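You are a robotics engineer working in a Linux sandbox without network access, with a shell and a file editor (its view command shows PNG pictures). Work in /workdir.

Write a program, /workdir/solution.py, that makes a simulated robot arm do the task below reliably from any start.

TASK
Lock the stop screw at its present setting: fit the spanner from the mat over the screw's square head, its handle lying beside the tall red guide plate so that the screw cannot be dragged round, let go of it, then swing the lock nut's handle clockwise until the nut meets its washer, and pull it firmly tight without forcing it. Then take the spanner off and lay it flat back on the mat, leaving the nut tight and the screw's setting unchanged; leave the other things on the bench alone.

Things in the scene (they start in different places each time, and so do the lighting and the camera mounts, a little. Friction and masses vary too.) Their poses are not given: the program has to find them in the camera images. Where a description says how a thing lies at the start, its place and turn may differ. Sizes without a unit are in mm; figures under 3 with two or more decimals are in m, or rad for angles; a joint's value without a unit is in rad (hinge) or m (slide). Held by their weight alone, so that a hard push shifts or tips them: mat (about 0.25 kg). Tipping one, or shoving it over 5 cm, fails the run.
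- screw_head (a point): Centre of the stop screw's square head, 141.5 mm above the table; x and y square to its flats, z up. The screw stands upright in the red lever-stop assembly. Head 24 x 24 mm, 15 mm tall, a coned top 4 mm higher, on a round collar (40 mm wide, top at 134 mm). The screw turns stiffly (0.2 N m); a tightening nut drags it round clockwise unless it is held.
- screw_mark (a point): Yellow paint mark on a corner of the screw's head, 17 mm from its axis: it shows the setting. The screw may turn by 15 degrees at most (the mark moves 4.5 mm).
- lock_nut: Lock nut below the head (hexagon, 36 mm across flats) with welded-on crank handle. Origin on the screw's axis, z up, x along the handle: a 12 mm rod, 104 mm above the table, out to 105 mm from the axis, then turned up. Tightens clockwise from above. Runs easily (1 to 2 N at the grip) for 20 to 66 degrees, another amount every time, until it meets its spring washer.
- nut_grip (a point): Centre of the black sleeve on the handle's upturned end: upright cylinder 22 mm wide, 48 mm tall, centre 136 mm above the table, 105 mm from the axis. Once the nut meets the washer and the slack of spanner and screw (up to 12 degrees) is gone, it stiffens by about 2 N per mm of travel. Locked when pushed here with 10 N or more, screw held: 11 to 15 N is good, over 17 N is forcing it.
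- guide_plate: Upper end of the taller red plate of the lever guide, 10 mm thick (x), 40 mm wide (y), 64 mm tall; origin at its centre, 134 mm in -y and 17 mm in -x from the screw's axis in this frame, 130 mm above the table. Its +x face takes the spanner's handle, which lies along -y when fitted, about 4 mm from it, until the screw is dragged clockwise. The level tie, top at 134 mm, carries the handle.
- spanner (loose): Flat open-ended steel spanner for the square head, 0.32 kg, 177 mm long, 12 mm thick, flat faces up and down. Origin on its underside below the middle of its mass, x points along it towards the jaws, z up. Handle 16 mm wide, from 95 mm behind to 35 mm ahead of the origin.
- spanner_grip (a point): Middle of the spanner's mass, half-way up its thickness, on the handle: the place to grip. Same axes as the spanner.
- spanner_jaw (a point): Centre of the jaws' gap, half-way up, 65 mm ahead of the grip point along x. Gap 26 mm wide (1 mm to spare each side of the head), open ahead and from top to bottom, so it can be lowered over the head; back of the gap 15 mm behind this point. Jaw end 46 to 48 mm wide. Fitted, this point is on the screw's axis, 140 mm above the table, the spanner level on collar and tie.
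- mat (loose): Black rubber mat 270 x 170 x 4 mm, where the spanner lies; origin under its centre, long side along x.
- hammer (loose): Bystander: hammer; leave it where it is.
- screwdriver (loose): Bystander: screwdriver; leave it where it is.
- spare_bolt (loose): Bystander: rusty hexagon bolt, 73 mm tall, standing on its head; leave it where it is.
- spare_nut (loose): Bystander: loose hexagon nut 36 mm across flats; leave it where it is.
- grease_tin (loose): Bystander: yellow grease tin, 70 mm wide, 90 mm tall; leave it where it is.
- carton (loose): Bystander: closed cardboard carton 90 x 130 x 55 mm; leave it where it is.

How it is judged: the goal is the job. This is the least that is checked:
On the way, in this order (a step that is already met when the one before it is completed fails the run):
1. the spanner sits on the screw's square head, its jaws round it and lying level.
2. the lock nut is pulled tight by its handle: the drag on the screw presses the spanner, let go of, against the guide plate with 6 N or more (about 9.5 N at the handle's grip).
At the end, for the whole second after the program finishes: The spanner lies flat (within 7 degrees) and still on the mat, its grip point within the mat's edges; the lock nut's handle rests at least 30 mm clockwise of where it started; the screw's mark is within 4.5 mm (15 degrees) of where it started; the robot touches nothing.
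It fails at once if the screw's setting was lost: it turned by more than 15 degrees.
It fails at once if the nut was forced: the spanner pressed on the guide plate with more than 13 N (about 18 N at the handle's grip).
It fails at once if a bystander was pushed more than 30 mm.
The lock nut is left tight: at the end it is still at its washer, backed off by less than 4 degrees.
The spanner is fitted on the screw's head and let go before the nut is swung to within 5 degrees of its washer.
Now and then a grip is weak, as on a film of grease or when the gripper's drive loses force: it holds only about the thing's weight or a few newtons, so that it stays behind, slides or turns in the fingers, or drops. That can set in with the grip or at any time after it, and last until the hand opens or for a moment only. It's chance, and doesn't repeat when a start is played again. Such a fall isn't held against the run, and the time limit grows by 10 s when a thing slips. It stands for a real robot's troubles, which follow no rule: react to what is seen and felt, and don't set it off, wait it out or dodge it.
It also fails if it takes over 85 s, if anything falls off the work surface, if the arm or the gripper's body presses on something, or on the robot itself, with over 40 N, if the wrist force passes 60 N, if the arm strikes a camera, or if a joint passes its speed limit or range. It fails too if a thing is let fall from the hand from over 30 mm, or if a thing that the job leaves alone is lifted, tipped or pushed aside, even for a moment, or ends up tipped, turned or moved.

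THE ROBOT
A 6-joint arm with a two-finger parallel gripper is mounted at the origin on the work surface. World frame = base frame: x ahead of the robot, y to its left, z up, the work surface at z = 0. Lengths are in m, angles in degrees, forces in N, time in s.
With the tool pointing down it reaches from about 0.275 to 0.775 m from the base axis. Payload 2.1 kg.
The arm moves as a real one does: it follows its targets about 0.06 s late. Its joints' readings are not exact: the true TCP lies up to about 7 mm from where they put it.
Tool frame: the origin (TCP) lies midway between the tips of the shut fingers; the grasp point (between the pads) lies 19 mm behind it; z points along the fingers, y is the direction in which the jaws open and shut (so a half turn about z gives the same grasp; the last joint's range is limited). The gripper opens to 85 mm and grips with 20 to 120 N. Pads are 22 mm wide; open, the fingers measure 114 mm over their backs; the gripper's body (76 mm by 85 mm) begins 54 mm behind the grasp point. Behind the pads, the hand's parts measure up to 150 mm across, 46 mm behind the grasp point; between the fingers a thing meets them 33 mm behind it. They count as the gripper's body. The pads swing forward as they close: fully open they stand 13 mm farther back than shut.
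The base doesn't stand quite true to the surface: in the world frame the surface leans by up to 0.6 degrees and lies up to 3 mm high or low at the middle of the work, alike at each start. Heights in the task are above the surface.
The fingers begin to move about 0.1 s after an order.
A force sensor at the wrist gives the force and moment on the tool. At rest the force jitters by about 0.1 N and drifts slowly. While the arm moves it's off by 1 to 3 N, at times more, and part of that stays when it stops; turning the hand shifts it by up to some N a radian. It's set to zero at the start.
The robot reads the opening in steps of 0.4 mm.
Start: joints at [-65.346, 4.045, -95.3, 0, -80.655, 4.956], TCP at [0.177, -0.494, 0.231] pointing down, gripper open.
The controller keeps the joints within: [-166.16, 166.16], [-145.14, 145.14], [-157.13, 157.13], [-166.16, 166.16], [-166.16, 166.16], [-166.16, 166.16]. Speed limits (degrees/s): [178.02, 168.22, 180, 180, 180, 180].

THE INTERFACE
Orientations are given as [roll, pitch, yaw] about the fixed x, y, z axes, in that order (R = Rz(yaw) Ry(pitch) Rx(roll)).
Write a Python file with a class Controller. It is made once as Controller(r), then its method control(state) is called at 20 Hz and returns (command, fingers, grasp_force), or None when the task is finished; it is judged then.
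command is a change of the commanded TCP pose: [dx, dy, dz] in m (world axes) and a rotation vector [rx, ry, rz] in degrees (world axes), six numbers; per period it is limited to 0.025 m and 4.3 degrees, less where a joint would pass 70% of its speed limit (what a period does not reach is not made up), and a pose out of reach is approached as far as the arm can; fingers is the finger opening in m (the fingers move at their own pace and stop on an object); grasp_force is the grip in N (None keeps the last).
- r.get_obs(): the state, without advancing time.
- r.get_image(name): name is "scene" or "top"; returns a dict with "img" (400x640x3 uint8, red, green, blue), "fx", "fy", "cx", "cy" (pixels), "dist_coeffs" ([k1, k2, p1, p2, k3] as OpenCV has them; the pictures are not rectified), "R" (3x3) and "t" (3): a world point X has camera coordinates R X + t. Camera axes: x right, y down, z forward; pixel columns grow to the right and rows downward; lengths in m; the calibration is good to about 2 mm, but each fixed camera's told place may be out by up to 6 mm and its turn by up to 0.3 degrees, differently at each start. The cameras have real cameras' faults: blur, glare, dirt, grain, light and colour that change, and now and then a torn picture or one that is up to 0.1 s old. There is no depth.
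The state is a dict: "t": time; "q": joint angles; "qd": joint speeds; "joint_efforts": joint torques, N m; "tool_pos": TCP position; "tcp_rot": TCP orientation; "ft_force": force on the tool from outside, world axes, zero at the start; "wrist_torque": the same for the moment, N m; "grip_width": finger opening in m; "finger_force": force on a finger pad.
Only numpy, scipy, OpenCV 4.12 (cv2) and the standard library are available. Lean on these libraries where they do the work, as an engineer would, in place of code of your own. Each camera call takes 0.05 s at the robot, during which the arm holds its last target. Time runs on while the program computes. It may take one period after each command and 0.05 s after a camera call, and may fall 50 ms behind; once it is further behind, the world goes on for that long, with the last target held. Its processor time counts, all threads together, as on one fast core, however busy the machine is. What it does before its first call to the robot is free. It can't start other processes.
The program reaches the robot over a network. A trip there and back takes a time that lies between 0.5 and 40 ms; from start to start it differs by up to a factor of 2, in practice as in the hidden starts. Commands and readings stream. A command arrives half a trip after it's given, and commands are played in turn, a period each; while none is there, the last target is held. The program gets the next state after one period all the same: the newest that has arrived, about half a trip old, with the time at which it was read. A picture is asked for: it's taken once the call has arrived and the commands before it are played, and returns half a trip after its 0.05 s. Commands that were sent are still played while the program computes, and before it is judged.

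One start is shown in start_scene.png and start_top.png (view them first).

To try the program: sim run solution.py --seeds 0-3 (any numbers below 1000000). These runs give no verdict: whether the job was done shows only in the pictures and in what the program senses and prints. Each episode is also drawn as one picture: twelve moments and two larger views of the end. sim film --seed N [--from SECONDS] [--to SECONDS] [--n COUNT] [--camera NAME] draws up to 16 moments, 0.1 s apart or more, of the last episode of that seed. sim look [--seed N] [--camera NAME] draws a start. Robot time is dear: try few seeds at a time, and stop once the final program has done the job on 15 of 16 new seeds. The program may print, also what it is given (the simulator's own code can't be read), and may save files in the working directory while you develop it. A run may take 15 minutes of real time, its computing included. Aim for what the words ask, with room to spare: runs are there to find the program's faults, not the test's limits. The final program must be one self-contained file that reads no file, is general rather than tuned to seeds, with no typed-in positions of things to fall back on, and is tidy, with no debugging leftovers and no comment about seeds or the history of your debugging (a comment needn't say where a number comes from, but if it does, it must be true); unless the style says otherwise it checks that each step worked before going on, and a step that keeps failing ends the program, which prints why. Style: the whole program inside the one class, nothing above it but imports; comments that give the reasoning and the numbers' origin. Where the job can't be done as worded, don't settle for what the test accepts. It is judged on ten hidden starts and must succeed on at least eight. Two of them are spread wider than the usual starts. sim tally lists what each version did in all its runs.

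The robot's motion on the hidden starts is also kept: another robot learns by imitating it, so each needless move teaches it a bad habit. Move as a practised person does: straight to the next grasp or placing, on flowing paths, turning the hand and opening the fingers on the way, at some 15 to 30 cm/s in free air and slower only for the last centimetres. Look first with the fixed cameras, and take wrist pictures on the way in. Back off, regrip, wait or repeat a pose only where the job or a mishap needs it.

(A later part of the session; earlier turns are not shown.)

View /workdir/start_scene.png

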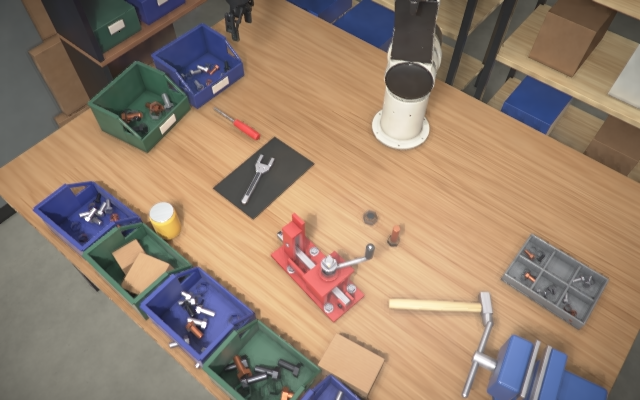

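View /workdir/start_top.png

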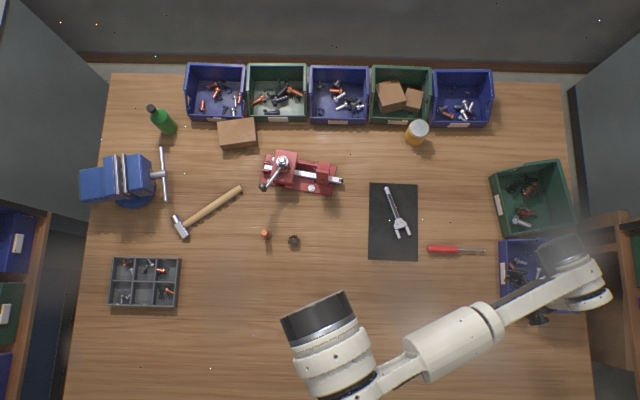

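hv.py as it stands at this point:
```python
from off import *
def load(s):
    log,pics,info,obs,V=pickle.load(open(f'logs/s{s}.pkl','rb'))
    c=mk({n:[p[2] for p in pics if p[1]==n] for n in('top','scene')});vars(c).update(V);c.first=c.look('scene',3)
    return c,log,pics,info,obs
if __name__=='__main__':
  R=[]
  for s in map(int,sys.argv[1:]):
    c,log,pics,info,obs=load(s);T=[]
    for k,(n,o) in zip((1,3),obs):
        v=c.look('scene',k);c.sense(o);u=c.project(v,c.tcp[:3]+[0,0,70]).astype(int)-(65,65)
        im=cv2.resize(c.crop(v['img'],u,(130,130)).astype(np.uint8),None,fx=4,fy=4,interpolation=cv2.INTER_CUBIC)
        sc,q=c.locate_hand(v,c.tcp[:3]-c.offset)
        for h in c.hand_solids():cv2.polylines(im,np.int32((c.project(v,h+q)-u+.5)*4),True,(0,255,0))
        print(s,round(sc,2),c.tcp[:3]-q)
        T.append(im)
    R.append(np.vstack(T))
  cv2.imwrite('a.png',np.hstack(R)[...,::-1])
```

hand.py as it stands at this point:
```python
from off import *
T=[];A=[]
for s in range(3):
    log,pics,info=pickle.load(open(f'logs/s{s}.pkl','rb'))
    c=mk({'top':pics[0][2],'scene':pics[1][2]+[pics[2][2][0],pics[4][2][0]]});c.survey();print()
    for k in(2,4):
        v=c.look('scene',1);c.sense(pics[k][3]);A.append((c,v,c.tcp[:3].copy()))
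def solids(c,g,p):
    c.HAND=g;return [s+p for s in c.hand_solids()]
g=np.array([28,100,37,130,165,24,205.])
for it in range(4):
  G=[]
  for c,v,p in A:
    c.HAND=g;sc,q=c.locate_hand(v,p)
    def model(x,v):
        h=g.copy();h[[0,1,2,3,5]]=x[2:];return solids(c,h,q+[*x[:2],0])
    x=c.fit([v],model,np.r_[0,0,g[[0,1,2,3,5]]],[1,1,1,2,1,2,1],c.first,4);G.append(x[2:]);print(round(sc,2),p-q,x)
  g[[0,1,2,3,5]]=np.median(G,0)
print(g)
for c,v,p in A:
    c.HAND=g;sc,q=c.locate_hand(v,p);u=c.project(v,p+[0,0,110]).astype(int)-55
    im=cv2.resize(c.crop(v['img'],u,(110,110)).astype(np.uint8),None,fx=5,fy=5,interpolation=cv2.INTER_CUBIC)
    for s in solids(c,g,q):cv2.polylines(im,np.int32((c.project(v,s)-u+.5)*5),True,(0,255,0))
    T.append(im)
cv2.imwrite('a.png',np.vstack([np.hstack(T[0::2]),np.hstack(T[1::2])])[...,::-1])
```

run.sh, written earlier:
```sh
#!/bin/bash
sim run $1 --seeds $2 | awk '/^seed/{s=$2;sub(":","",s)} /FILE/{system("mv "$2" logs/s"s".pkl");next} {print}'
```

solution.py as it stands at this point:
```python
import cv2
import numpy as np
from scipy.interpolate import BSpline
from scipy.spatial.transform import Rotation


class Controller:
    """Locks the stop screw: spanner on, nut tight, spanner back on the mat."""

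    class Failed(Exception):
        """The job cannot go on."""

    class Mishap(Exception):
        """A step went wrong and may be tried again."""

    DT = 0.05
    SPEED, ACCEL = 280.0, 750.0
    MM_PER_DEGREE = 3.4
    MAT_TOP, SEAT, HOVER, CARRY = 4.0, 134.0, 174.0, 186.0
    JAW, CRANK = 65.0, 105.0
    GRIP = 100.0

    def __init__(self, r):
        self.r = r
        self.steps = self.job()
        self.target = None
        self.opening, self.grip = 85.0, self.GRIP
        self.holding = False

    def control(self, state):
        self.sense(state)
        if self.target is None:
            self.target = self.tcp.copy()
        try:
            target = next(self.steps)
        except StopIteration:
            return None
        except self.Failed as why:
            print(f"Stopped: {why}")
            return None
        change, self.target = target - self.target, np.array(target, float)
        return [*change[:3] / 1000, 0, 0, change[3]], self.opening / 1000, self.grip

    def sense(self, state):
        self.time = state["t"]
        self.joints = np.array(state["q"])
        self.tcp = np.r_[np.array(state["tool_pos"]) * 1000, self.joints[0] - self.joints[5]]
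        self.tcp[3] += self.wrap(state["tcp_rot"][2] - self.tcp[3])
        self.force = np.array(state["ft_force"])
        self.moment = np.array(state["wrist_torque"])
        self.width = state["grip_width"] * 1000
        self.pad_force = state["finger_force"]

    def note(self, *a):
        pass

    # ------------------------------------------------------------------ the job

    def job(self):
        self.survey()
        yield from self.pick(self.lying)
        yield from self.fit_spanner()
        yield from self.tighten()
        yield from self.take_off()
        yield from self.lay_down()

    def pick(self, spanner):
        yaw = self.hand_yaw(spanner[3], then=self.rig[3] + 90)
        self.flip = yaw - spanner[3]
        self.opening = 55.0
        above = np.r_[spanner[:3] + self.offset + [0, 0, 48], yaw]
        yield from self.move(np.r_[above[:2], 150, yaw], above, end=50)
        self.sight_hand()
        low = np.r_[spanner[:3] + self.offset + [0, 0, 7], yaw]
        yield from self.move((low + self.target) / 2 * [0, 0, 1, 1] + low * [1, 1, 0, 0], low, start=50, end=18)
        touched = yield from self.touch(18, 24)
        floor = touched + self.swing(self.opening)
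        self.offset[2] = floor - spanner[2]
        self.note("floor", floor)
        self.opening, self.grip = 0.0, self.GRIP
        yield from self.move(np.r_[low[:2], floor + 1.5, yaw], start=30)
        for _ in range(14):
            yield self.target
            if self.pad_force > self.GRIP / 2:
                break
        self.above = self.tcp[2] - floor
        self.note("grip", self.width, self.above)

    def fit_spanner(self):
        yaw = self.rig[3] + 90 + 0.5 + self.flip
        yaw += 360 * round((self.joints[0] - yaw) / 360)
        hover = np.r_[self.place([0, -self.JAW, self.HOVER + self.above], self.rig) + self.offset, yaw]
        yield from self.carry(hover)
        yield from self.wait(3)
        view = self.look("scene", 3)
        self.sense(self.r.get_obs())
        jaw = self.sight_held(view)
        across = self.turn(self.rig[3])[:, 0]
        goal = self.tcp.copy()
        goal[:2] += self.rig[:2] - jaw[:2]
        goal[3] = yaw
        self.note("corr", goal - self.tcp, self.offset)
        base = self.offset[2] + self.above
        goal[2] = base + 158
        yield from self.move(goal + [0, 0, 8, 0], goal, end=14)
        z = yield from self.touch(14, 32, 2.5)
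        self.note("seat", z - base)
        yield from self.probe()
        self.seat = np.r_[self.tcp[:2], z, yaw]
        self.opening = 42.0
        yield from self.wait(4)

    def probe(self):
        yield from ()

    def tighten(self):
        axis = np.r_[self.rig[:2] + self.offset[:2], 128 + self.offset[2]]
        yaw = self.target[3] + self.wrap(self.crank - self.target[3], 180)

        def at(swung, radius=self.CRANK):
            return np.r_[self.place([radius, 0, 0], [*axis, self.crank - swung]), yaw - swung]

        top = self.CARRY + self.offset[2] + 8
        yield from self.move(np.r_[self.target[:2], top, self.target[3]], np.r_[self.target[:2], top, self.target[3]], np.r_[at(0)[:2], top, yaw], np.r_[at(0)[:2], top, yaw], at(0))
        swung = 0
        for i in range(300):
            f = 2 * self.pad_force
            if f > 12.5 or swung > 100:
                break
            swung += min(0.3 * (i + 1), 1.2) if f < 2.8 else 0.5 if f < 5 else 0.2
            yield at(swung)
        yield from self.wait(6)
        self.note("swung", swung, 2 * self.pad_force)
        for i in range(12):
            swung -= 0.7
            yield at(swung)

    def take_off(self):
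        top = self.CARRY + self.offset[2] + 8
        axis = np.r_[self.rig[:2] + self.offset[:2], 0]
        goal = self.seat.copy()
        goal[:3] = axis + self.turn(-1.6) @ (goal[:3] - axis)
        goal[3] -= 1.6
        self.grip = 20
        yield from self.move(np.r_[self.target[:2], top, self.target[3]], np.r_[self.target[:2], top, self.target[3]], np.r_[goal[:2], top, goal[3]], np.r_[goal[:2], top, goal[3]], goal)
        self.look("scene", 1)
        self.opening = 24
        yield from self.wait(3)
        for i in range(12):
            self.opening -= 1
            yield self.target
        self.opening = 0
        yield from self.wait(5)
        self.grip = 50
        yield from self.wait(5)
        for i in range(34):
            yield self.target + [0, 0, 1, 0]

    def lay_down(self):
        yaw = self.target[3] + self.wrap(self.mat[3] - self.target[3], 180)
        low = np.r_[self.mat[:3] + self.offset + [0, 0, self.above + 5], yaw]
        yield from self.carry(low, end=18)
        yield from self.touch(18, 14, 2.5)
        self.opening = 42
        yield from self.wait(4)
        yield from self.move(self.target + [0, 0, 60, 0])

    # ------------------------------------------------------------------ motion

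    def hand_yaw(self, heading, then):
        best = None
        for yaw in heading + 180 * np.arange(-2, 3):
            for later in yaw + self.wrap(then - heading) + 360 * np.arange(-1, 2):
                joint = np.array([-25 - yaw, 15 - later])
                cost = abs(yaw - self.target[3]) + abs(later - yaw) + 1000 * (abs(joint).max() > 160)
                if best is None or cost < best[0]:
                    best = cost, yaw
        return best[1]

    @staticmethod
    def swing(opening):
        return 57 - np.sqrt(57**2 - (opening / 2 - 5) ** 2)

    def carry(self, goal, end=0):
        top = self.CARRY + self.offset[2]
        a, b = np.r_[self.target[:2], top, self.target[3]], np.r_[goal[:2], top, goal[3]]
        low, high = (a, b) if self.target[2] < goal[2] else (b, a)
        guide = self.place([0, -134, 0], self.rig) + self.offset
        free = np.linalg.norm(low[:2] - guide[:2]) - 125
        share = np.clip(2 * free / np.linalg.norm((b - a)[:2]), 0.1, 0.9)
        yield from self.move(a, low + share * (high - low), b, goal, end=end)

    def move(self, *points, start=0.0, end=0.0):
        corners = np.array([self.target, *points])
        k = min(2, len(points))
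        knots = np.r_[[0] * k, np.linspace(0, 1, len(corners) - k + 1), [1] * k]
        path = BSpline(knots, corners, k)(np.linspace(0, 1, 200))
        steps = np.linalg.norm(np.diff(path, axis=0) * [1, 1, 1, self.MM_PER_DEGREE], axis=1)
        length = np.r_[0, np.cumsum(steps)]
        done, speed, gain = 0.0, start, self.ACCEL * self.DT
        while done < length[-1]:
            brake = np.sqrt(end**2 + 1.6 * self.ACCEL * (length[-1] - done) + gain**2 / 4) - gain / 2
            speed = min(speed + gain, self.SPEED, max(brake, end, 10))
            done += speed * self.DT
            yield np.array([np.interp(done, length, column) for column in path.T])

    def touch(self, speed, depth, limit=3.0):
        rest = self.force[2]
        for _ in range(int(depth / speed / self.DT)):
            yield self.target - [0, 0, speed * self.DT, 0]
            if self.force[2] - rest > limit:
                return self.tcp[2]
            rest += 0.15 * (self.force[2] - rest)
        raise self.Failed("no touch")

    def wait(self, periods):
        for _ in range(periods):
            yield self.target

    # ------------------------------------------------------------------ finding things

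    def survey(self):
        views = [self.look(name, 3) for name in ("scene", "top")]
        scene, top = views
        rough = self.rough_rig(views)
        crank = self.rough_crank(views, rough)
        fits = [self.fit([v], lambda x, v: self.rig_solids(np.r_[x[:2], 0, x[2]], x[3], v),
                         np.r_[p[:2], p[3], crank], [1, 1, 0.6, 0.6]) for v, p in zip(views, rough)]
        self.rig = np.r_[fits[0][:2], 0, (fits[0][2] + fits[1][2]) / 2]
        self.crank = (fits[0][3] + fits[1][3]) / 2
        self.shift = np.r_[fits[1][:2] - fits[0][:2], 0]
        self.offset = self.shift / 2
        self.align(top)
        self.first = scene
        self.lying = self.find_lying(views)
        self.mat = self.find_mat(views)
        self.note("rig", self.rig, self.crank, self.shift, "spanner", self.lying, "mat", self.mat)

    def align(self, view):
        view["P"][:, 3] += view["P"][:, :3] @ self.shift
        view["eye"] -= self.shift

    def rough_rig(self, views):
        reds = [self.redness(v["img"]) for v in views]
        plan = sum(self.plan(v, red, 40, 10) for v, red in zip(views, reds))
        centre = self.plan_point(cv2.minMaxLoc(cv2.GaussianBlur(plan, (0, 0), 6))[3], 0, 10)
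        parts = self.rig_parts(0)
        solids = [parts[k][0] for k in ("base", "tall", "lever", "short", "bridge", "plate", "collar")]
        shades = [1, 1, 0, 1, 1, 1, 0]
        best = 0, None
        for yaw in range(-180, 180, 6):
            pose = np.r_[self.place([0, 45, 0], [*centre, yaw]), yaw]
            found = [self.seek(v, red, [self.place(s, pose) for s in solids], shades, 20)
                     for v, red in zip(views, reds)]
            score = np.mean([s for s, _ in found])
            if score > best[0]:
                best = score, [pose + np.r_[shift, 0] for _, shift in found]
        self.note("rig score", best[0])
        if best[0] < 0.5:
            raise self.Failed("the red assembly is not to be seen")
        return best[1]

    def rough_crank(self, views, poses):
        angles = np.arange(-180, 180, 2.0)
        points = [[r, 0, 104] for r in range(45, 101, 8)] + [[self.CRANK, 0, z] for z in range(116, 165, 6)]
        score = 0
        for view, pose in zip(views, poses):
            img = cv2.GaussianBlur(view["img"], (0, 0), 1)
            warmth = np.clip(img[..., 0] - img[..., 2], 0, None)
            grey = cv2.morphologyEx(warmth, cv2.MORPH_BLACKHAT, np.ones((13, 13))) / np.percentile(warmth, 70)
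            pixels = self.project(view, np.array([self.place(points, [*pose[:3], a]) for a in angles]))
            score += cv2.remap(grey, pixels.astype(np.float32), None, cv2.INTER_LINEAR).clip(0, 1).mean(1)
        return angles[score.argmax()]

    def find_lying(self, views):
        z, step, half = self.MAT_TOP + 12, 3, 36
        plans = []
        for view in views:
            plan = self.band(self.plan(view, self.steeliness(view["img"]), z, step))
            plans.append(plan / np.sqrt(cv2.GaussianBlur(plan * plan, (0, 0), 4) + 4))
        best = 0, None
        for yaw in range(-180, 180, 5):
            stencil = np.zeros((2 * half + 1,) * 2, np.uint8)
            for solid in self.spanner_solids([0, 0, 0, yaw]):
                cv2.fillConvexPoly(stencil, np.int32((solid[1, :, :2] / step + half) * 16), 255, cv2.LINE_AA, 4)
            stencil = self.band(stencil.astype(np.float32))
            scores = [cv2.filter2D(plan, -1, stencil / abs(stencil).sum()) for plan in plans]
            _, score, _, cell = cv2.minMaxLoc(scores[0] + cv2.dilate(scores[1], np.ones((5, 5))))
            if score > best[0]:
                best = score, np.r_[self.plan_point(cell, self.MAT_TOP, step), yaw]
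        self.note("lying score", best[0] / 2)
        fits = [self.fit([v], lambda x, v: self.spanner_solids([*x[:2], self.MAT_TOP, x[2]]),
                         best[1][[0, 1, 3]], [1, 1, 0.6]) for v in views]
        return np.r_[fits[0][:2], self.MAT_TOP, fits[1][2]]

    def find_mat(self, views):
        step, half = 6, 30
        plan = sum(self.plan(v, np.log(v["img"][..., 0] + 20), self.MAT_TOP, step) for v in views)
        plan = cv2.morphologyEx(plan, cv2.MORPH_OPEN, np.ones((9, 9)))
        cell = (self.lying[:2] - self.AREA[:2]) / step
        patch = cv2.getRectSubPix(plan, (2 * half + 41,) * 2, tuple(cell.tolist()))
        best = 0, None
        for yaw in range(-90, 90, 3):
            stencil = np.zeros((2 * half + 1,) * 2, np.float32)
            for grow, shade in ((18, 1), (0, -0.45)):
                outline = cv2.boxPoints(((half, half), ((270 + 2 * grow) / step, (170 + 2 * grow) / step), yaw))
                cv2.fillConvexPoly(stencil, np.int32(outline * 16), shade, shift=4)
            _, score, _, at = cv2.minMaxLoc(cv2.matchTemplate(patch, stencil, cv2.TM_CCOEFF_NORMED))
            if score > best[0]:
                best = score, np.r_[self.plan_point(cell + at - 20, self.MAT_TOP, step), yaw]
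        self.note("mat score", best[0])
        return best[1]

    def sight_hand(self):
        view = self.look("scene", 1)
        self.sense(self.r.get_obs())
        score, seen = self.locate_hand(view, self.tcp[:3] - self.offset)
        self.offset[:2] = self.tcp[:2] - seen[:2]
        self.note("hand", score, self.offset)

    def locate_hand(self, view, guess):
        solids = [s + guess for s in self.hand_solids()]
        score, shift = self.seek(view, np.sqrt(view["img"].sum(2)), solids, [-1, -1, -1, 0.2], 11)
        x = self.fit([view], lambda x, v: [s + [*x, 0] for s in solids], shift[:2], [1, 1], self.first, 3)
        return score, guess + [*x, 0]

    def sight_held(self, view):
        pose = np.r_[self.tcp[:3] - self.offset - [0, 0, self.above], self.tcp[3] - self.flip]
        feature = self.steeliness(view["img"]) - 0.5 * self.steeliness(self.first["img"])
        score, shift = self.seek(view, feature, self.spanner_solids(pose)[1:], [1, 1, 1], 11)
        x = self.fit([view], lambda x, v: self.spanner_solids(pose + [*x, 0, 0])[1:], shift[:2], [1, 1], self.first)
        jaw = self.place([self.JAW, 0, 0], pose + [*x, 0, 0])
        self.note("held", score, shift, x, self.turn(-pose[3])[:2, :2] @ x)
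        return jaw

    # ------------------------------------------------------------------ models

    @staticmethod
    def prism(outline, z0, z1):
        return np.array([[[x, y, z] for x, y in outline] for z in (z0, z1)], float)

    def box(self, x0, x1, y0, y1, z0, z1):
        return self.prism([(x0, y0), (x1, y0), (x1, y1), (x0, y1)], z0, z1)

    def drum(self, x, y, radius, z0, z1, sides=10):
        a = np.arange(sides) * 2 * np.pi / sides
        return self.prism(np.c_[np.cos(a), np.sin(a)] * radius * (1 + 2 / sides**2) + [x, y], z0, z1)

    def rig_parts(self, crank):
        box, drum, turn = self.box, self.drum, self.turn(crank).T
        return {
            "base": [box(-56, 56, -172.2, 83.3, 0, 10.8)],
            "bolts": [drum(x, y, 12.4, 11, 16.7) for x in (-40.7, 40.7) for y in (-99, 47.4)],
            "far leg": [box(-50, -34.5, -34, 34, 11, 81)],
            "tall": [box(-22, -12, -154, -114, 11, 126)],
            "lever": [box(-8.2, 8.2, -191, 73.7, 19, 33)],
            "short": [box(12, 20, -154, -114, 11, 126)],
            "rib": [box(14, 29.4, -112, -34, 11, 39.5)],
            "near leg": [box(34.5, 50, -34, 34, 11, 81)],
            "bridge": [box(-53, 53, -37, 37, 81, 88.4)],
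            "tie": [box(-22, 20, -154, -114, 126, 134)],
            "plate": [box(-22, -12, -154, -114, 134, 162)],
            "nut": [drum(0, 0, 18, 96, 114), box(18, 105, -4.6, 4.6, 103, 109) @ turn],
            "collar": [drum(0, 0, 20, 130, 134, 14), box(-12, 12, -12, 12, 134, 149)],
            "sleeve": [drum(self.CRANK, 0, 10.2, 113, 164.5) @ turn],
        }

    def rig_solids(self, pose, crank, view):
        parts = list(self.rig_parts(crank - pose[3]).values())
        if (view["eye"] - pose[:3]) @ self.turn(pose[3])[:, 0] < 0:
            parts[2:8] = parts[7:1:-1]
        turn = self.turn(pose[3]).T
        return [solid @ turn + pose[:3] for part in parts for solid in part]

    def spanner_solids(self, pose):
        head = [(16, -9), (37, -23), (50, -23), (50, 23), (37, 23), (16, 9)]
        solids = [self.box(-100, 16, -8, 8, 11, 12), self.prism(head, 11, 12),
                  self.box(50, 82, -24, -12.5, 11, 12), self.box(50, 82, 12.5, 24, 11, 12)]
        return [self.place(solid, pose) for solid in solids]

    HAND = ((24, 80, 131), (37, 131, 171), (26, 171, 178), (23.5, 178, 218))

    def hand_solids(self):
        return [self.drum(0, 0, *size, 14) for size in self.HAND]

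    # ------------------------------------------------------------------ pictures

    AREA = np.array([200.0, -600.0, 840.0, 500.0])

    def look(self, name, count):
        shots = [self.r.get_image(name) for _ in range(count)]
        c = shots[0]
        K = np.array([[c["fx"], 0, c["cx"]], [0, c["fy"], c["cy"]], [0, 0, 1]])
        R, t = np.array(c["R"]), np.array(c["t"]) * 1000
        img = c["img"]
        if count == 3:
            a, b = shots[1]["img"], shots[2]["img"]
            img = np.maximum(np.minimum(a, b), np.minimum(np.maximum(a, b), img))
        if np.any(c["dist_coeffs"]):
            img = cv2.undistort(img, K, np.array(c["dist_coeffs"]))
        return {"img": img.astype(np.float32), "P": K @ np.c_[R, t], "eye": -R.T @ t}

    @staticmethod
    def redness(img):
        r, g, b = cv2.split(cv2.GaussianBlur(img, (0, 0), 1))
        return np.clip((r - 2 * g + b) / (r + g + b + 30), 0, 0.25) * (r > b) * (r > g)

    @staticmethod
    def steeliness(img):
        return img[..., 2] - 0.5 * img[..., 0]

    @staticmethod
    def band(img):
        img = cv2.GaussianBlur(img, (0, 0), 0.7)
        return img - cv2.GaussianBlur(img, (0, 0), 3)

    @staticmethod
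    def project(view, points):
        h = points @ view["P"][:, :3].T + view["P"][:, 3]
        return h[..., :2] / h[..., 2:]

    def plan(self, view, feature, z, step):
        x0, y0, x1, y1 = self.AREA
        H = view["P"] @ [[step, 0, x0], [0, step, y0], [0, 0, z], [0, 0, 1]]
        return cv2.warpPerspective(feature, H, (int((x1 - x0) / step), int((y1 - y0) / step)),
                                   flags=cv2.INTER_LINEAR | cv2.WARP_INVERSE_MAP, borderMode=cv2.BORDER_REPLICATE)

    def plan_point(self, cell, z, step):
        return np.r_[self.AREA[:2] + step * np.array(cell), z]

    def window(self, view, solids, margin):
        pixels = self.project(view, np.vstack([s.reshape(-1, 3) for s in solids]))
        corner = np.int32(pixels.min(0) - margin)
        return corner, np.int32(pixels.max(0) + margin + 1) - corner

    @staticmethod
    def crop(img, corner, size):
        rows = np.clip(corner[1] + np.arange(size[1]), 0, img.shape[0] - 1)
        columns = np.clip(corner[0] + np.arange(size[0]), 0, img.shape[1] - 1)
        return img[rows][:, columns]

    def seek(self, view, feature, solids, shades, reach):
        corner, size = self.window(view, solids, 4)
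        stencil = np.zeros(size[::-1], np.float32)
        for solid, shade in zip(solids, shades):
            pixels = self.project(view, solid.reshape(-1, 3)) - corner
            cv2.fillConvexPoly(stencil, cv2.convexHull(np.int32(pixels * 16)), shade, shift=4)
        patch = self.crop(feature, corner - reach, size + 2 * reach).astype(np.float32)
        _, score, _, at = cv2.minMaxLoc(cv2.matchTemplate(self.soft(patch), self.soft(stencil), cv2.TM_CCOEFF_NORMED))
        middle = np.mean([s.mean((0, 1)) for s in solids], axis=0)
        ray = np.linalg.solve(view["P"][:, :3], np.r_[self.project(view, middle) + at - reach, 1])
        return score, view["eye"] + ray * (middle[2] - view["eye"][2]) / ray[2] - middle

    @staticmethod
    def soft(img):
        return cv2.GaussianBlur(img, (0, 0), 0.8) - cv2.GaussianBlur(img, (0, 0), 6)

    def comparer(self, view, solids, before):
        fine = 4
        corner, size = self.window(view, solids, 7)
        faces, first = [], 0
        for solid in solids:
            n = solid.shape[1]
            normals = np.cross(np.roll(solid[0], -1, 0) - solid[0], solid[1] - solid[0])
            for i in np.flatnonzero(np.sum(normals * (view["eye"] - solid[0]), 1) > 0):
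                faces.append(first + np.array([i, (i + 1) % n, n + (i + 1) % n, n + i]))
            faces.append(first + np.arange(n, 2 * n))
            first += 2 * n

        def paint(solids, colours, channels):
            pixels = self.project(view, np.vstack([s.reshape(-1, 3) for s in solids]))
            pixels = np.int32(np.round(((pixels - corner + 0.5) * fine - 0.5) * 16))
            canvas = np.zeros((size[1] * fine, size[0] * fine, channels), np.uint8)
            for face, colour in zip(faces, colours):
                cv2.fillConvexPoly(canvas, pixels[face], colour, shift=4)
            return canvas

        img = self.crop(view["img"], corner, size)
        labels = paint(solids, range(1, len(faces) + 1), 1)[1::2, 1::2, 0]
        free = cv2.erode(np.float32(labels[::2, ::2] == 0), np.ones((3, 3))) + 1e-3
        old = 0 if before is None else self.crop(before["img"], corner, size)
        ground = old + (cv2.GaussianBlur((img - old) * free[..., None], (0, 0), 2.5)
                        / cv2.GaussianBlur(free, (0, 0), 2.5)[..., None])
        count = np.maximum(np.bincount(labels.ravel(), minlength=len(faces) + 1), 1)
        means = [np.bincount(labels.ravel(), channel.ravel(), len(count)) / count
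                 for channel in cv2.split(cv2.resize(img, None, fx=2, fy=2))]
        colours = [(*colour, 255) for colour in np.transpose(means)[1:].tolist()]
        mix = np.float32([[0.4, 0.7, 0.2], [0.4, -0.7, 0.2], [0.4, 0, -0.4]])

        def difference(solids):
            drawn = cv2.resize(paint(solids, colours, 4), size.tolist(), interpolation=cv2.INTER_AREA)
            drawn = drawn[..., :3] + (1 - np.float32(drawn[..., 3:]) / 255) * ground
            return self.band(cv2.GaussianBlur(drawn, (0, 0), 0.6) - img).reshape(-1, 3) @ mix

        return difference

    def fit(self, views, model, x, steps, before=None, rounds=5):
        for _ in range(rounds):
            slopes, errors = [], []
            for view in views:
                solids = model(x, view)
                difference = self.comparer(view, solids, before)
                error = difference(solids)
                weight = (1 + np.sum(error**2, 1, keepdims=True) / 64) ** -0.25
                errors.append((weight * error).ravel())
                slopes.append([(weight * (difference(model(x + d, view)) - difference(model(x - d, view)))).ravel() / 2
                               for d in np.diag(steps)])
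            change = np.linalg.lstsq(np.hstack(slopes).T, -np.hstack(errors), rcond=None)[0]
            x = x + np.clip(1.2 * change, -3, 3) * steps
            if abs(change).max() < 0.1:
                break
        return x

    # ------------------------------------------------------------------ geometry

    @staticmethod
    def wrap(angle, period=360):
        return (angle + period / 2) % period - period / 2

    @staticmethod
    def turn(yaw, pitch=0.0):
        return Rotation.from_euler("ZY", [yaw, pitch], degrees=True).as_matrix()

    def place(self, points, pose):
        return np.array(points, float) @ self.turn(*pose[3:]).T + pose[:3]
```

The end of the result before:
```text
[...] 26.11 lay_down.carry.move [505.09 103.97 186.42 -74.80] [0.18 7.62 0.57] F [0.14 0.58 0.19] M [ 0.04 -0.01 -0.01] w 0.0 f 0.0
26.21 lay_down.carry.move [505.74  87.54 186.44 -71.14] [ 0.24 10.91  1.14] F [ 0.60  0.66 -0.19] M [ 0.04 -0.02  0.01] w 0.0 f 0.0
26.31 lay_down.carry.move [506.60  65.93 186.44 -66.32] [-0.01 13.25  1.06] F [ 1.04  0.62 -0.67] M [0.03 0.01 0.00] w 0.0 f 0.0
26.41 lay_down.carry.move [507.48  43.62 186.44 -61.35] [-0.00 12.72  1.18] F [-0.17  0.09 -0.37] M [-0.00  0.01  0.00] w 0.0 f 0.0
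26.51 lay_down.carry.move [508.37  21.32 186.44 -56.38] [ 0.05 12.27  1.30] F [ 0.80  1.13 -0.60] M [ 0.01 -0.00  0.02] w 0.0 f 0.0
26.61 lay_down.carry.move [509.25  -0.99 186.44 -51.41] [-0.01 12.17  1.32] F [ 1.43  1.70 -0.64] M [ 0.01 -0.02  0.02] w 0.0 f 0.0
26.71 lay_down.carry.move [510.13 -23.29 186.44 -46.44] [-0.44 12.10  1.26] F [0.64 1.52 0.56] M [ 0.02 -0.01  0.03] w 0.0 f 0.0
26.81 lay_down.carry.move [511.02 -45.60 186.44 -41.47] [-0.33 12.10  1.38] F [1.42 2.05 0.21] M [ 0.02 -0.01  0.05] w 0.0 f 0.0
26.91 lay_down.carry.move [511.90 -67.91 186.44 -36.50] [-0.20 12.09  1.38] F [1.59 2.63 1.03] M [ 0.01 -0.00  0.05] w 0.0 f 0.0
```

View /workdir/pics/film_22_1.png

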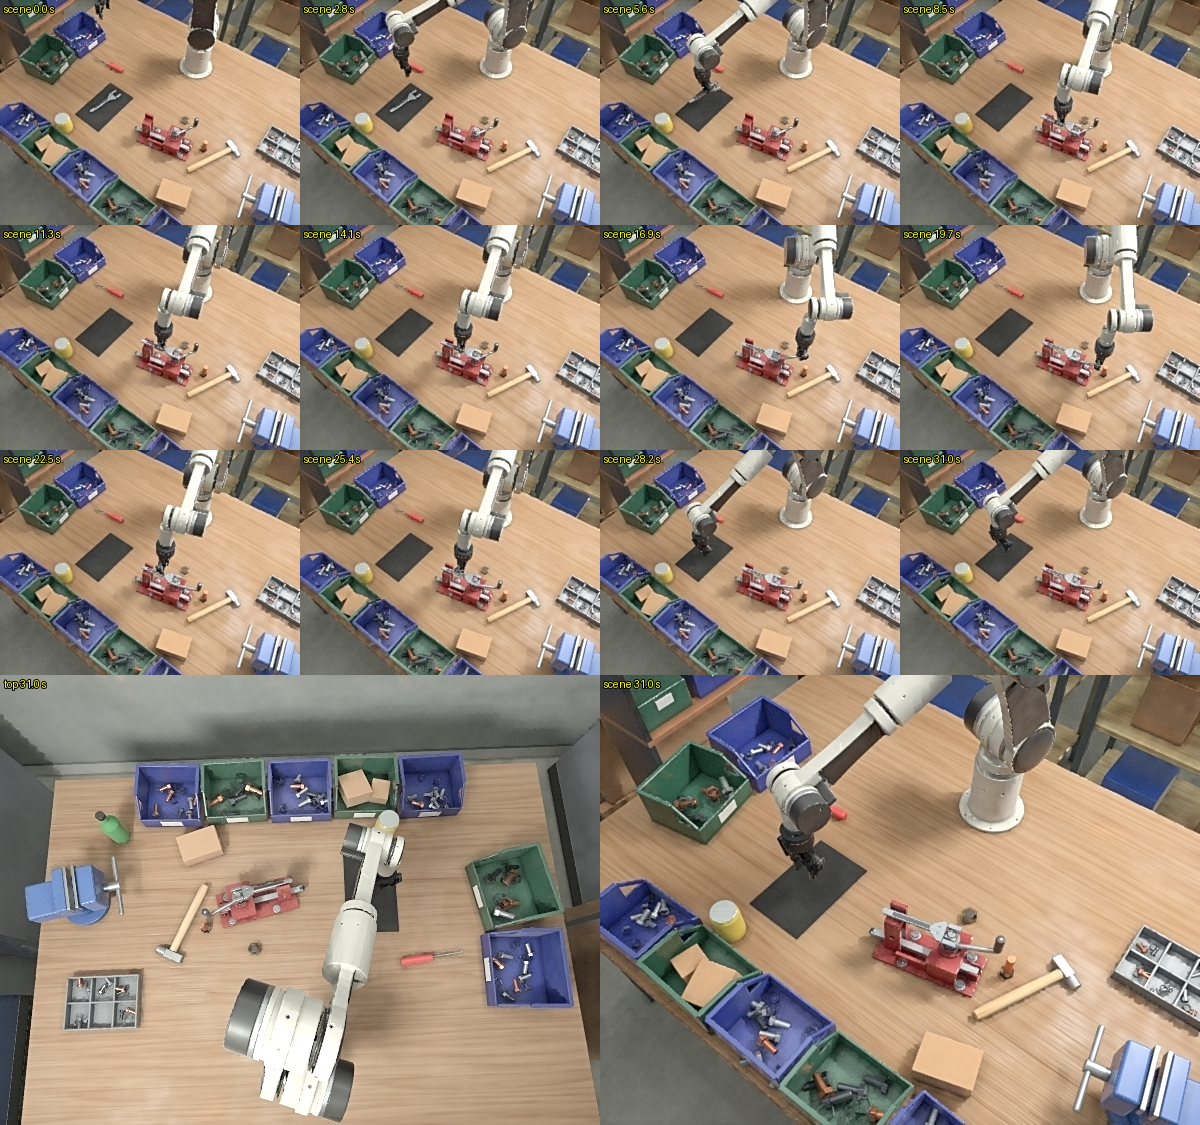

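```bash
cd /workdir; mkdir -p old; cp logs/s[123].pkl old/; cat > hand.py <<'E'
from hv import *
A=[]
for s in (1,2,3):
    c,log,pics,info,obs=load(s)
    for k,(n,o) in zip((1,3),obs):
        v=c.look('scene',k);c.sense(o);A.append((c,v,c.tcp.copy(),c.joints[0],c.width))
names='r1 z1 z2 r2 z3 zc rc c0 c1 rw bx by bz'.split()
g=np.array([37,125,165,23.5,178,272,41,88,140,39,19,40,72.])
def solids(c,g,p,q1,w):
    r1,z1,z2,r2,z3,zc,rc,c0,c1,rw,bx,by,bz=g
    R=c.turn(p[3]).T;M=c.turn(q1)@np.array([[1,0,0],[0,0,1],[0,-1,0]])
    k=48+w/4
    S=[c.box(-11,11,-w/2-12,w/2+12,c.swing(w),45)@R,c.box(-13,13,-k,k,48,80)@R,c.box(-bx,bx,-by,by,bz,z1)@R,c.drum(0,0,r1,z1,z2,14),c.drum(0,0,26,z2,z3,14),c.drum(0,0,r2,z3,235,14)]
    S+=[c.drum(0,0,rw,10,c0,14)@M.T+[0,0,zc],c.drum(0,0,rc,c0,c1,14)@M.T+[0,0,zc]]
    return [s+p[:3] for s in S[2:]]
def dark(c,v):
    return np.sqrt(v['img'].sum(2))
def loc(c,v,g,p,q1,w):
    S=solids(c,g,p,q1,w);sc,sh=c.seek(v,dark(c,v),S,[-1,-1,-1,.2,.2,-1],11)
    x=c.fit([v],lambda x,v:[s+[*x,0] for s in S],sh[:2],[1,1],c.first,3);return sc,sh,x
idx=[0,1,2,3,5,6,7,8,9]
if __name__=='__main__':
  for it in range(int(sys.argv[1])):
    G=[]
    for c,v,p,q1,w in A:
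        sc,sh,x=loc(c,v,g,p,q1,w)
        def model(y,v):
            h=g.copy();h[idx]=y[2:];return solids(c,h,p+[*y[:2],0,0],q1,w)
        G.append(c.fit([v],model,np.r_[x,g[idx]],[1,1]+[1.5]*len(idx),c.first,4)[2:])
    g[idx]=np.median(G,0)
  print(dict(zip(names,g.round(1).tolist())));T=[]
  for c,v,p,q1,w in A:
    sc,sh,x=loc(c,v,g,p,q1,w);print(round(sc,2),-sh,-x);u=c.project(v,p[:3]+[0,30,170]).astype(int)-70
    im=cv2.resize(c.crop(v['img'],u,(140,140)).astype(np.uint8),None,fx=4,fy=4,interpolation=cv2.INTER_CUBIC)
    for s in solids(c,g,p+[*x,0,0],q1,w):cv2.polylines(im,np.int32((c.project(v,s)-u+.5)*4),True,(0,255,0))
    T.append(im)
  cv2.imwrite('a.png',np.vstack([np.hstack(T[0::2]),np.hstack(T[1::2])])[...,::-1])
E
python3 hand.py 0
```

View /workdir/a.png

```text
{'r1': 37.0, 'z1': 125.0, 'z2': 165.0, 'r2': 23.5, 'z3': 178.0, 'zc': 272.0, 'rc': 41.0, 'c0': 88.0, 'c1': 140.0, 'rw': 39.0, 'bx': 19.0, 'by': 40.0, 'bz': 72.0}
0.23 [11.87 27.95 -0.  ] [13.24 28.44]
0.32 [ 0.41 -4.79 -0.  ] [ 0.48 -4.78]
0.27 [22.4  25.23 -0.  ] [23.15 25.35]
0.15 [ 6.94 -8.9   0.  ] [ 7.74 -8.64]
0.2 [17.31 26.46  0.  ] [17.08 26.75]
0.26 [3.29 0.   0.  ] [3.73 1.65]
```

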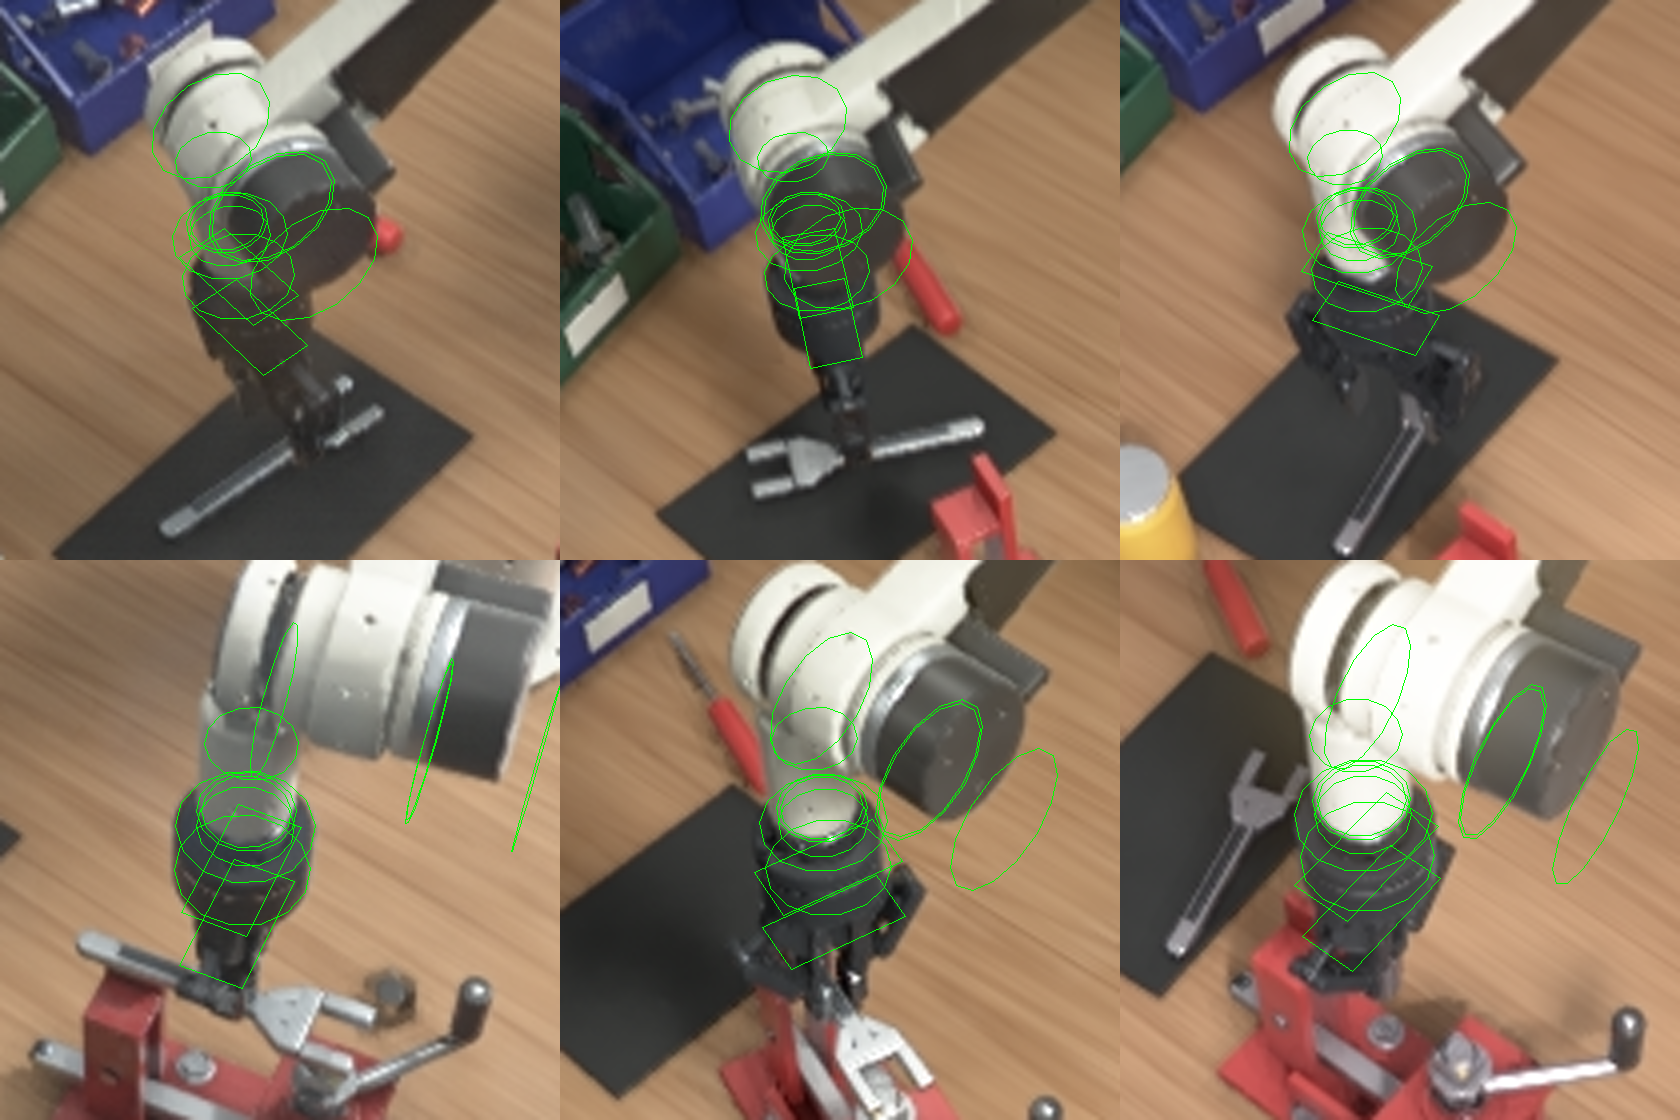

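```bash
cd /workdir; sed -i 's/178,272,41,88,140,39,19,40,72/178,300,43,88,120,41,19,38,76/' hand.py; python3 hand.py 4
```

View /workdir/a.png

```text
{'r1': 37.4, 'z1': 101.1, 'z2': 155.9, 'r2': 25.4, 'z3': 178.0, 'zc': 311.2, 'rc': 39.2, 'c0': 95.8, 'c1': 129.1, 'rw': 38.7, 'bx': 19.0, 'by': 38.0, 'bz': 76.0}
0.34 [ 0.9   4.19 -0.  ] [0.14 3.47]
0.42 [ 6.78 -0.28  0.  ] [4.62 0.07]
0.36 [12.23  8.05 -0.  ] [12.17  9.53]
0.35 [ 6.4  -3.38  0.  ] [ 6.14 -2.54]
0.38 [ 4.14 10.71 -0.  ] [3.35 9.1 ]
0.35 [ 5.25  1.66 -0.  ] [4.95 1.7 ]
```

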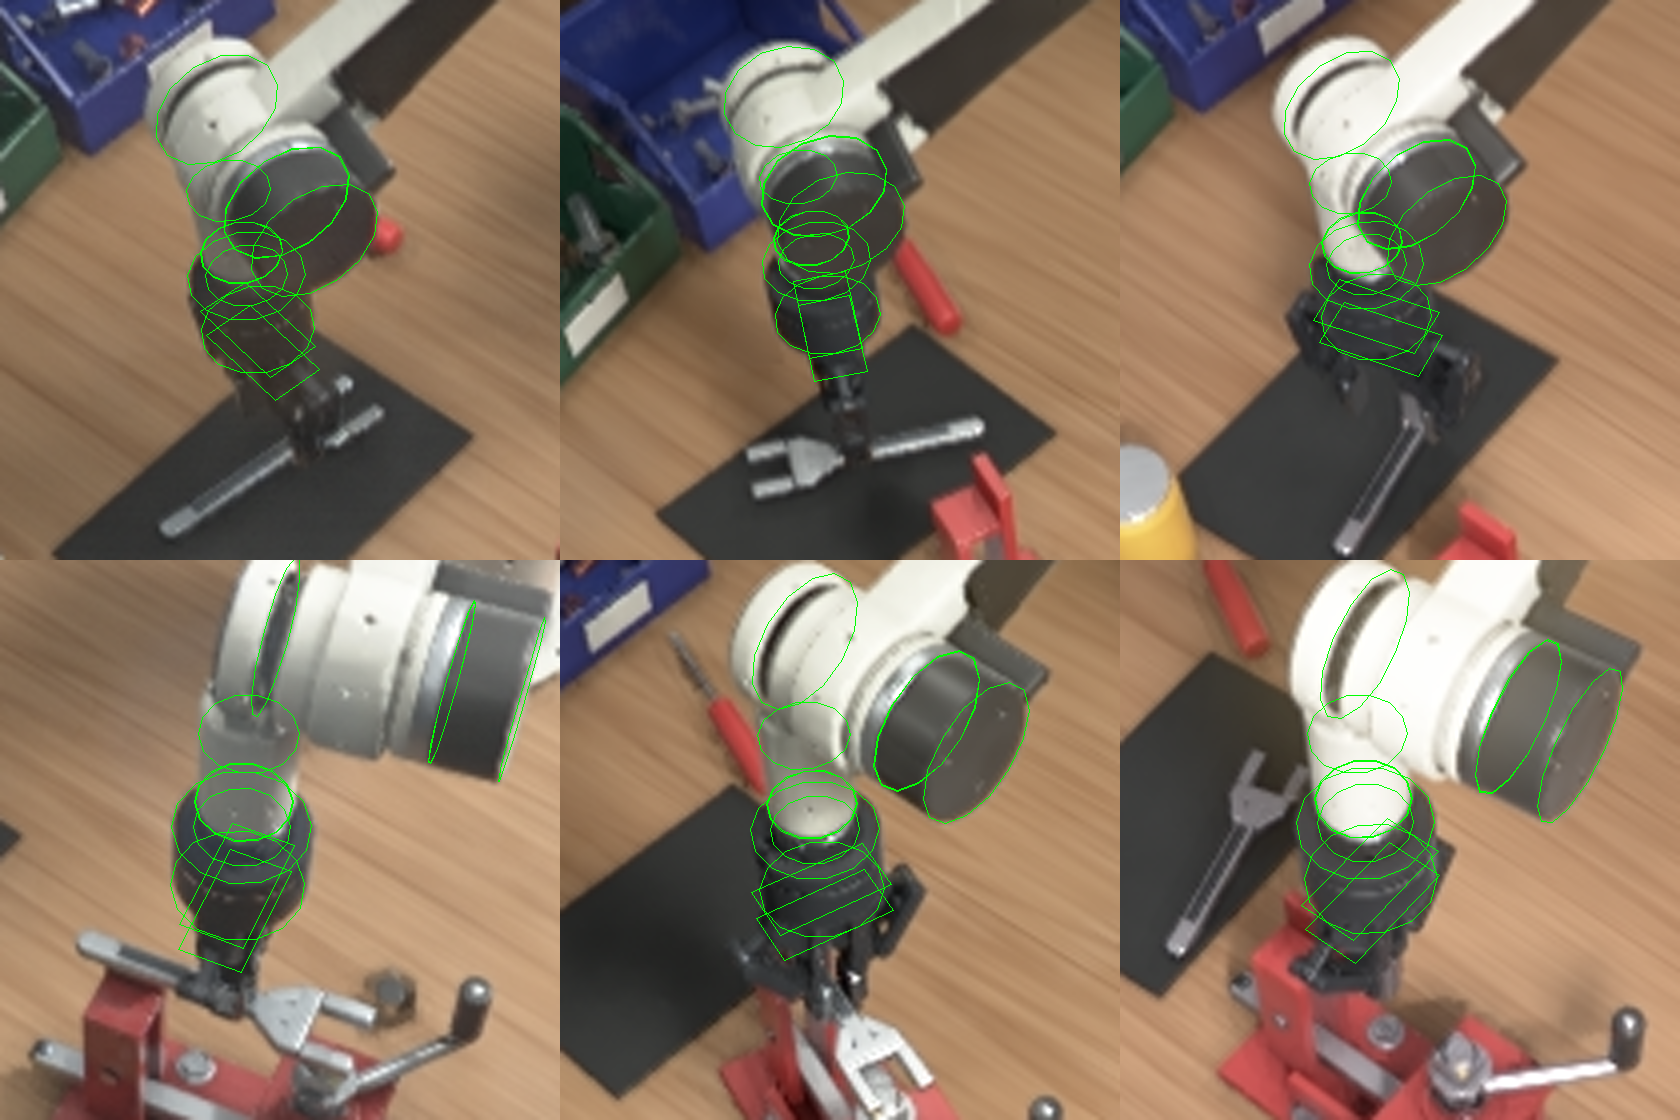

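```bash
cd /workdir; python3 - <<'E'
import pickle,numpy as np
A=[];b=[]
for s in(1,2):
    log=pickle.load(open(f'old/s{s}.pkl','rb'))[0]
    L=[l for l in log if 'probe' in l['tag']]
    F=np.array([l['ft_force'] for l in L]);M=np.array([l['wrist_torque'] for l in L]);F-=np.median(F,0);M-=np.median(M,0)
    k=np.linalg.norm(F,axis=1)>1.2
    for f,m in zip(F[k],M[k]):print(f.round(2),m.round(2))
s=open('solution.py').read()
a=s.index("    HAND = ");b=s.index("    # ------------------------------------------------------------------ pictures")
s=s[:a]+'''    def hand_solids(self, tip):
        upright = [self.drum(0, 0, *size, 14) for size in ((37.4, 119, 174), (26, 174, 196), (25.4, 196, 253))]
        sideways = self.turn(self.joints[0]) @ [[1, 0, 0], [0, 0, 1], [0, -1, 0]]
        motor = [self.drum(0, 0, 39, *span, 14) @ sideways.T + [0, 0, 329] for span in ((10, 96), (96, 129))]
        return [solid + tip for solid in upright + motor]

'''+s[b:]
s=s.replace("[s + guess for s in self.hand_solids()]","self.hand_solids(guess)").replace("[-1, -1, -1, 0.2]","[-1, -1, 0.2, 0.2, -1]")
s=s.replace("""[0, 0, 48], yaw]
        yield from self.move(np.r_[above[:2], 150, yaw], above, end=50)
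""","""[0, 0, 44], yaw]
        yield from self.move(np.r_[above[:2], 150, yaw], above, end=40)
        yield from self.move(above - [0, 0, 8, 0], start=40, end=40)
""").replace("start=50, end=18","start=40, end=18")
a=s.index("        goal[2] = base + 158");b=s.index("        yield from self.probe()")
s=s[:a]+'''        goal[2] = base + 156
        goal[:2] -= 1.0 * across[:2]
        yield from self.move(goal + [0, 0, 9, 0], goal, end=14)
        for _ in range(6):
            z = yield from self.touch(14, 32, 2.5)
            self.note("seat", z - base)
            if z - base < 141:
                break
            f, m = [], []
            for _ in range(3):
                yield self.target
                f.append(self.force), m.append(self.moment)
            rig = self.turn(self.rig[3])
            f, m = (np.mean(f, 0) - self.rest[:3]) @ rig, (np.mean(m, 0) - self.rest[3:]) @ rig
            roll = m[1] + 0.2 * f[0]
            self.note("rim", f, m, -1000 * roll / f[2])
            yield self.target + [0, 0, 2, 0]
            yield self.target + np.r_[-np.sign(roll) * 1.1 * across, 0]
            yield from self.wait(2)
'''+s[b:]
a=s.index("    def touch(");b=s.index("    def wait(")
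s=s[:a]+'''    def touch(self, speed, depth, limit=3.0):
        self.rest = np.r_[self.force, self.moment]
        for _ in range(int(depth / speed / self.DT)):
            yield self.target - [0, 0, speed * self.DT, 0]
            if self.force[2] - self.rest[2] > limit:
                return self.tcp[2]
            if self.force[2] - self.rest[2] < 1:
                self.rest += 0.25 * (np.r_[self.force, self.moment] - self.rest)
        raise self.Failed("no touch")

'''+s[b:]
s=s.replace("128 + self.offset[2]]","142 + self.offset[2]]")
s=s.replace("np.r_[self.target[:2], top, self.target[3]], np.r_[self.target[:2], top, self.target[3]], ","np.r_[self.target[:2], top, self.target[3]], ")
s=s.replace("np.r_[at(0)[:2], top, yaw], np.r_[at(0)[:2], top, yaw], ","np.r_[at(0)[:2], top, yaw], ").replace("np.r_[goal[:2], top, goal[3]], np.r_[goal[:2], top, goal[3]], goal","np.r_[goal[:2], top, goal[3]], goal")
s=s.replace("min(0.3 * (i + 1), 1.2) if f < 2.8 else 0.5 if f < 5 else 0.2","min(0.3 * (i + 1), 1.6) if f < 2.6 else 0.1 + 0.06 * (13 - f)")
s=s.replace("        yield from self.wait(4)\n\n    def probe","        self.offset[:2] = self.tcp[:2] + self.reach - self.rig[:2]\n        self.note('off', self.offset)\n        yield from self.wait(4)\n\n    def probe")
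s=s.replace("        across = self.turn(self.rig[3])[:, 0]\n","        across, along, _ = self.turn(self.rig[3]).T\n        _, hand = self.locate_hand(view, self.tcp[:3] - self.offset)\n        self.reach = ((jaw - hand) @ along * along)[:2]\n        self.note('in hand', (jaw - hand) @ self.turn(self.rig[3]), self.tcp[:3] - hand)\n")
open('solution.py','w').write(s)
E
./run.sh dev.py 1,2,4
```

```text
[-0.19 -0.9   3.44] [0.03 0.1  0.02]
[ 0.47 -0.65  3.27] [0.08 0.01 0.01]
[-1.37 -0.58  0.51] [-0.08  0.27  0.1 ]
[-1.92 -0.62  0.54] [-0.09  0.37  0.13]
[1.42 0.17 0.13] [ 0.07 -0.23 -0.08]
[1.72 0.34 0.32] [ 0.11 -0.3  -0.09]
[-1.87 -0.7  -0.72] [-0.06  0.17  0.02]
[ 0.24 -1.16  0.5 ] [-0.2  -0.05  0.  ]
[ 0.4  -1.62  0.41] [-0.29 -0.07 -0.02]
[-0.24  2.22  0.09] [0.23 0.06 0.  ]
[-0.35 -0.73  2.86] [0.07 0.08 0.04]
[ 0.29 -0.66  2.61] [ 0.09 -0.02  0.01]
[-0.98  1.08  0.31] [0.22 0.17 0.07]
[-1.28  1.31  0.37] [0.26 0.23 0.1 ]
[0.09 1.11 0.57] [0.25 0.02 0.06]
[ 1.14 -0.42  0.2 ] [-0.08 -0.21 -0.08]
[ 1.45 -0.53  0.14] [-0.09 -0.29 -0.1 ]
[-1.62  0.37 -0.57] [0.04 0.18 0.  ]
[-0.45 -1.21  0.22] [-0.23  0.06  0.  ]
[-0.74 -1.97  0.2 ] [-0.34  0.12 -0.02]
[ 0.99  2.43 -0.05] [ 0.27 -0.11 -0.  ]
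[-0.27 -0.35  2.01] [0.07 0.02 0.02]
seed 1: ran (27.21 s, 0.89 s of it while the program computed)
  peaks (forces smoothed over 0.04 s; joint_speed as a share of its limit): {'wrist_N': 29.83, 'joint_speed': 0.41}
  printed:
    0.00 rig score 0.72
    0.00 lying score 0.88
    0.00 mat score 0.63
    0.00 rig [496.49 191.76   0.    13.09] 154.06 [-12.53   4.14   0.  ] spanner [ 503.73 -229.59    4.    170.44] mat [ 527.73 -223.59    4.      0.  ]
    3.60 hand 0.33 [-9.98 -9.85  0.  ]
    4.70 floor 4.46
    5.10 grip 12.8 1.97
    7.76 held 0.79 [-3.69  0.3  -0.  ] [-4.11 -0.47] [0.51 4.11]
    7.76 in hand [ 0.65 69.69 -1.97] [-5.78 -4.54  0.46]
    7.76 corr [4.58 1.05 0.   0.03] [-9.98 -9.85  0.46]
    9.76 seat 133.51
    12.86 PROBE +x,-x,+y [1.38 0.99 3.21]
    13.21 off [-7.06 -5.05  0.46]
    17.56 swung 50.93 12.65
seed 2: ran (11.54 s, 0.92 s of it while the program computed)
  peaks (forces smoothed over 0.04 s; joint_speed as a share of its limit): {'wrist_N': 20.2, 'joint_speed': 0.28}
  printed:
    0.00 rig score 0.71
    0.00 lying score 0.8
    0.00 mat score 0.64
    0.00 rig [550.38  -2.04   0.   -21.7 ] 120.66 [  3.44 -10.29   0.  ] spanner [ 452.49 -299.72    4.    -37.27] mat [ 458.49 -293.72    4.     -6.  ]
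    3.28 hand 0.35 [ -2.13 -10.51   0.  ]
    4.33 floor 4.38
    4.73 grip 12.8 2.06
    7.49 held 0.34 [19.32 -9.88  0.  ] [ 13.08 -14.42] [ -8.72 -17.41]
    7.49 in hand [14.74 52.77 -2.06] [ -5.51 -13.1    0.38]
    7.49 corr [-12.78  14.45   0.    -0.  ] [ -2.13 -10.51   0.38]
    Stopped: no touch
seed 4: ran (28.39 s, 0.92 s of it while the program computed)
  peaks (forces smoothed over 0.04 s; joint_speed as a share of its limit): {'wrist_N': 25.9, 'joint_speed': 0.24}
  printed:
    0.00 rig score 0.71
    0.00 lying score 0.8
    0.00 mat score 0.63
    0.00 rig [471.53 143.28   0.    -2.17] 133.97 [-1.59 -3.33  0.  ] spanner [ 541.16 -179.01    4.     -1.41] mat [ 541.16 -209.01    4.     -3.  ]
    3.88 hand 0.27 [-1.46 -2.72  0.  ]
    4.93 floor 4.6
    5.33 grip 12.8 2.02
    7.99 held 0.8 [ 0.33  9.38 -0.  ] [-0.97  8.69] [8.66 1.22]
    7.99 in hand [ 3.61 74.73 -2.02] [ 4.03 -1.84  0.6 ]
    7.99 corr [ 1.47 -8.34  0.    0.02] [-1.46 -2.72  0.6 ]
    8.79 seat 151.06
    8.94 rim [ 0.87 -2.63  3.42] [-0.29 -0.19 -0.09] 3.51
    9.49 seat 148.21
    9.64 rim [-3.12 -2.21 11.09] [-0.27  0.49 -0.  ] 12.4
    9.99 seat 148.11
    10.14 rim [ 2.83  6.2  -8.04] [ 0.72 -0.49 -0.16] 9.26
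    10.84 seat 142.84
    10.99 rim [ 0.54 -1.44  2.76] [-0.12 -0.11 -0.03] -0.23
    11.49 seat 141.12
    11.64 rim [-0.04 -0.78  3.24] [-0.   -0.01  0.01] 6.55
    12.09 seat 139.82
    14.04 PROBE +x,-x,+y [0.27 0.09 0.13]
    14.34 off [ 0.62 -1.85  0.6 ]
    18.54 swung 50.85 12.56
seed 1 drawn, picture: /workdir/pics/film_25_1.png
seed 2 drawn, picture: /workdir/pics/film_25_2.png
seed 4 drawn, picture: /workdir/pics/film_25_4.png
3 run
```

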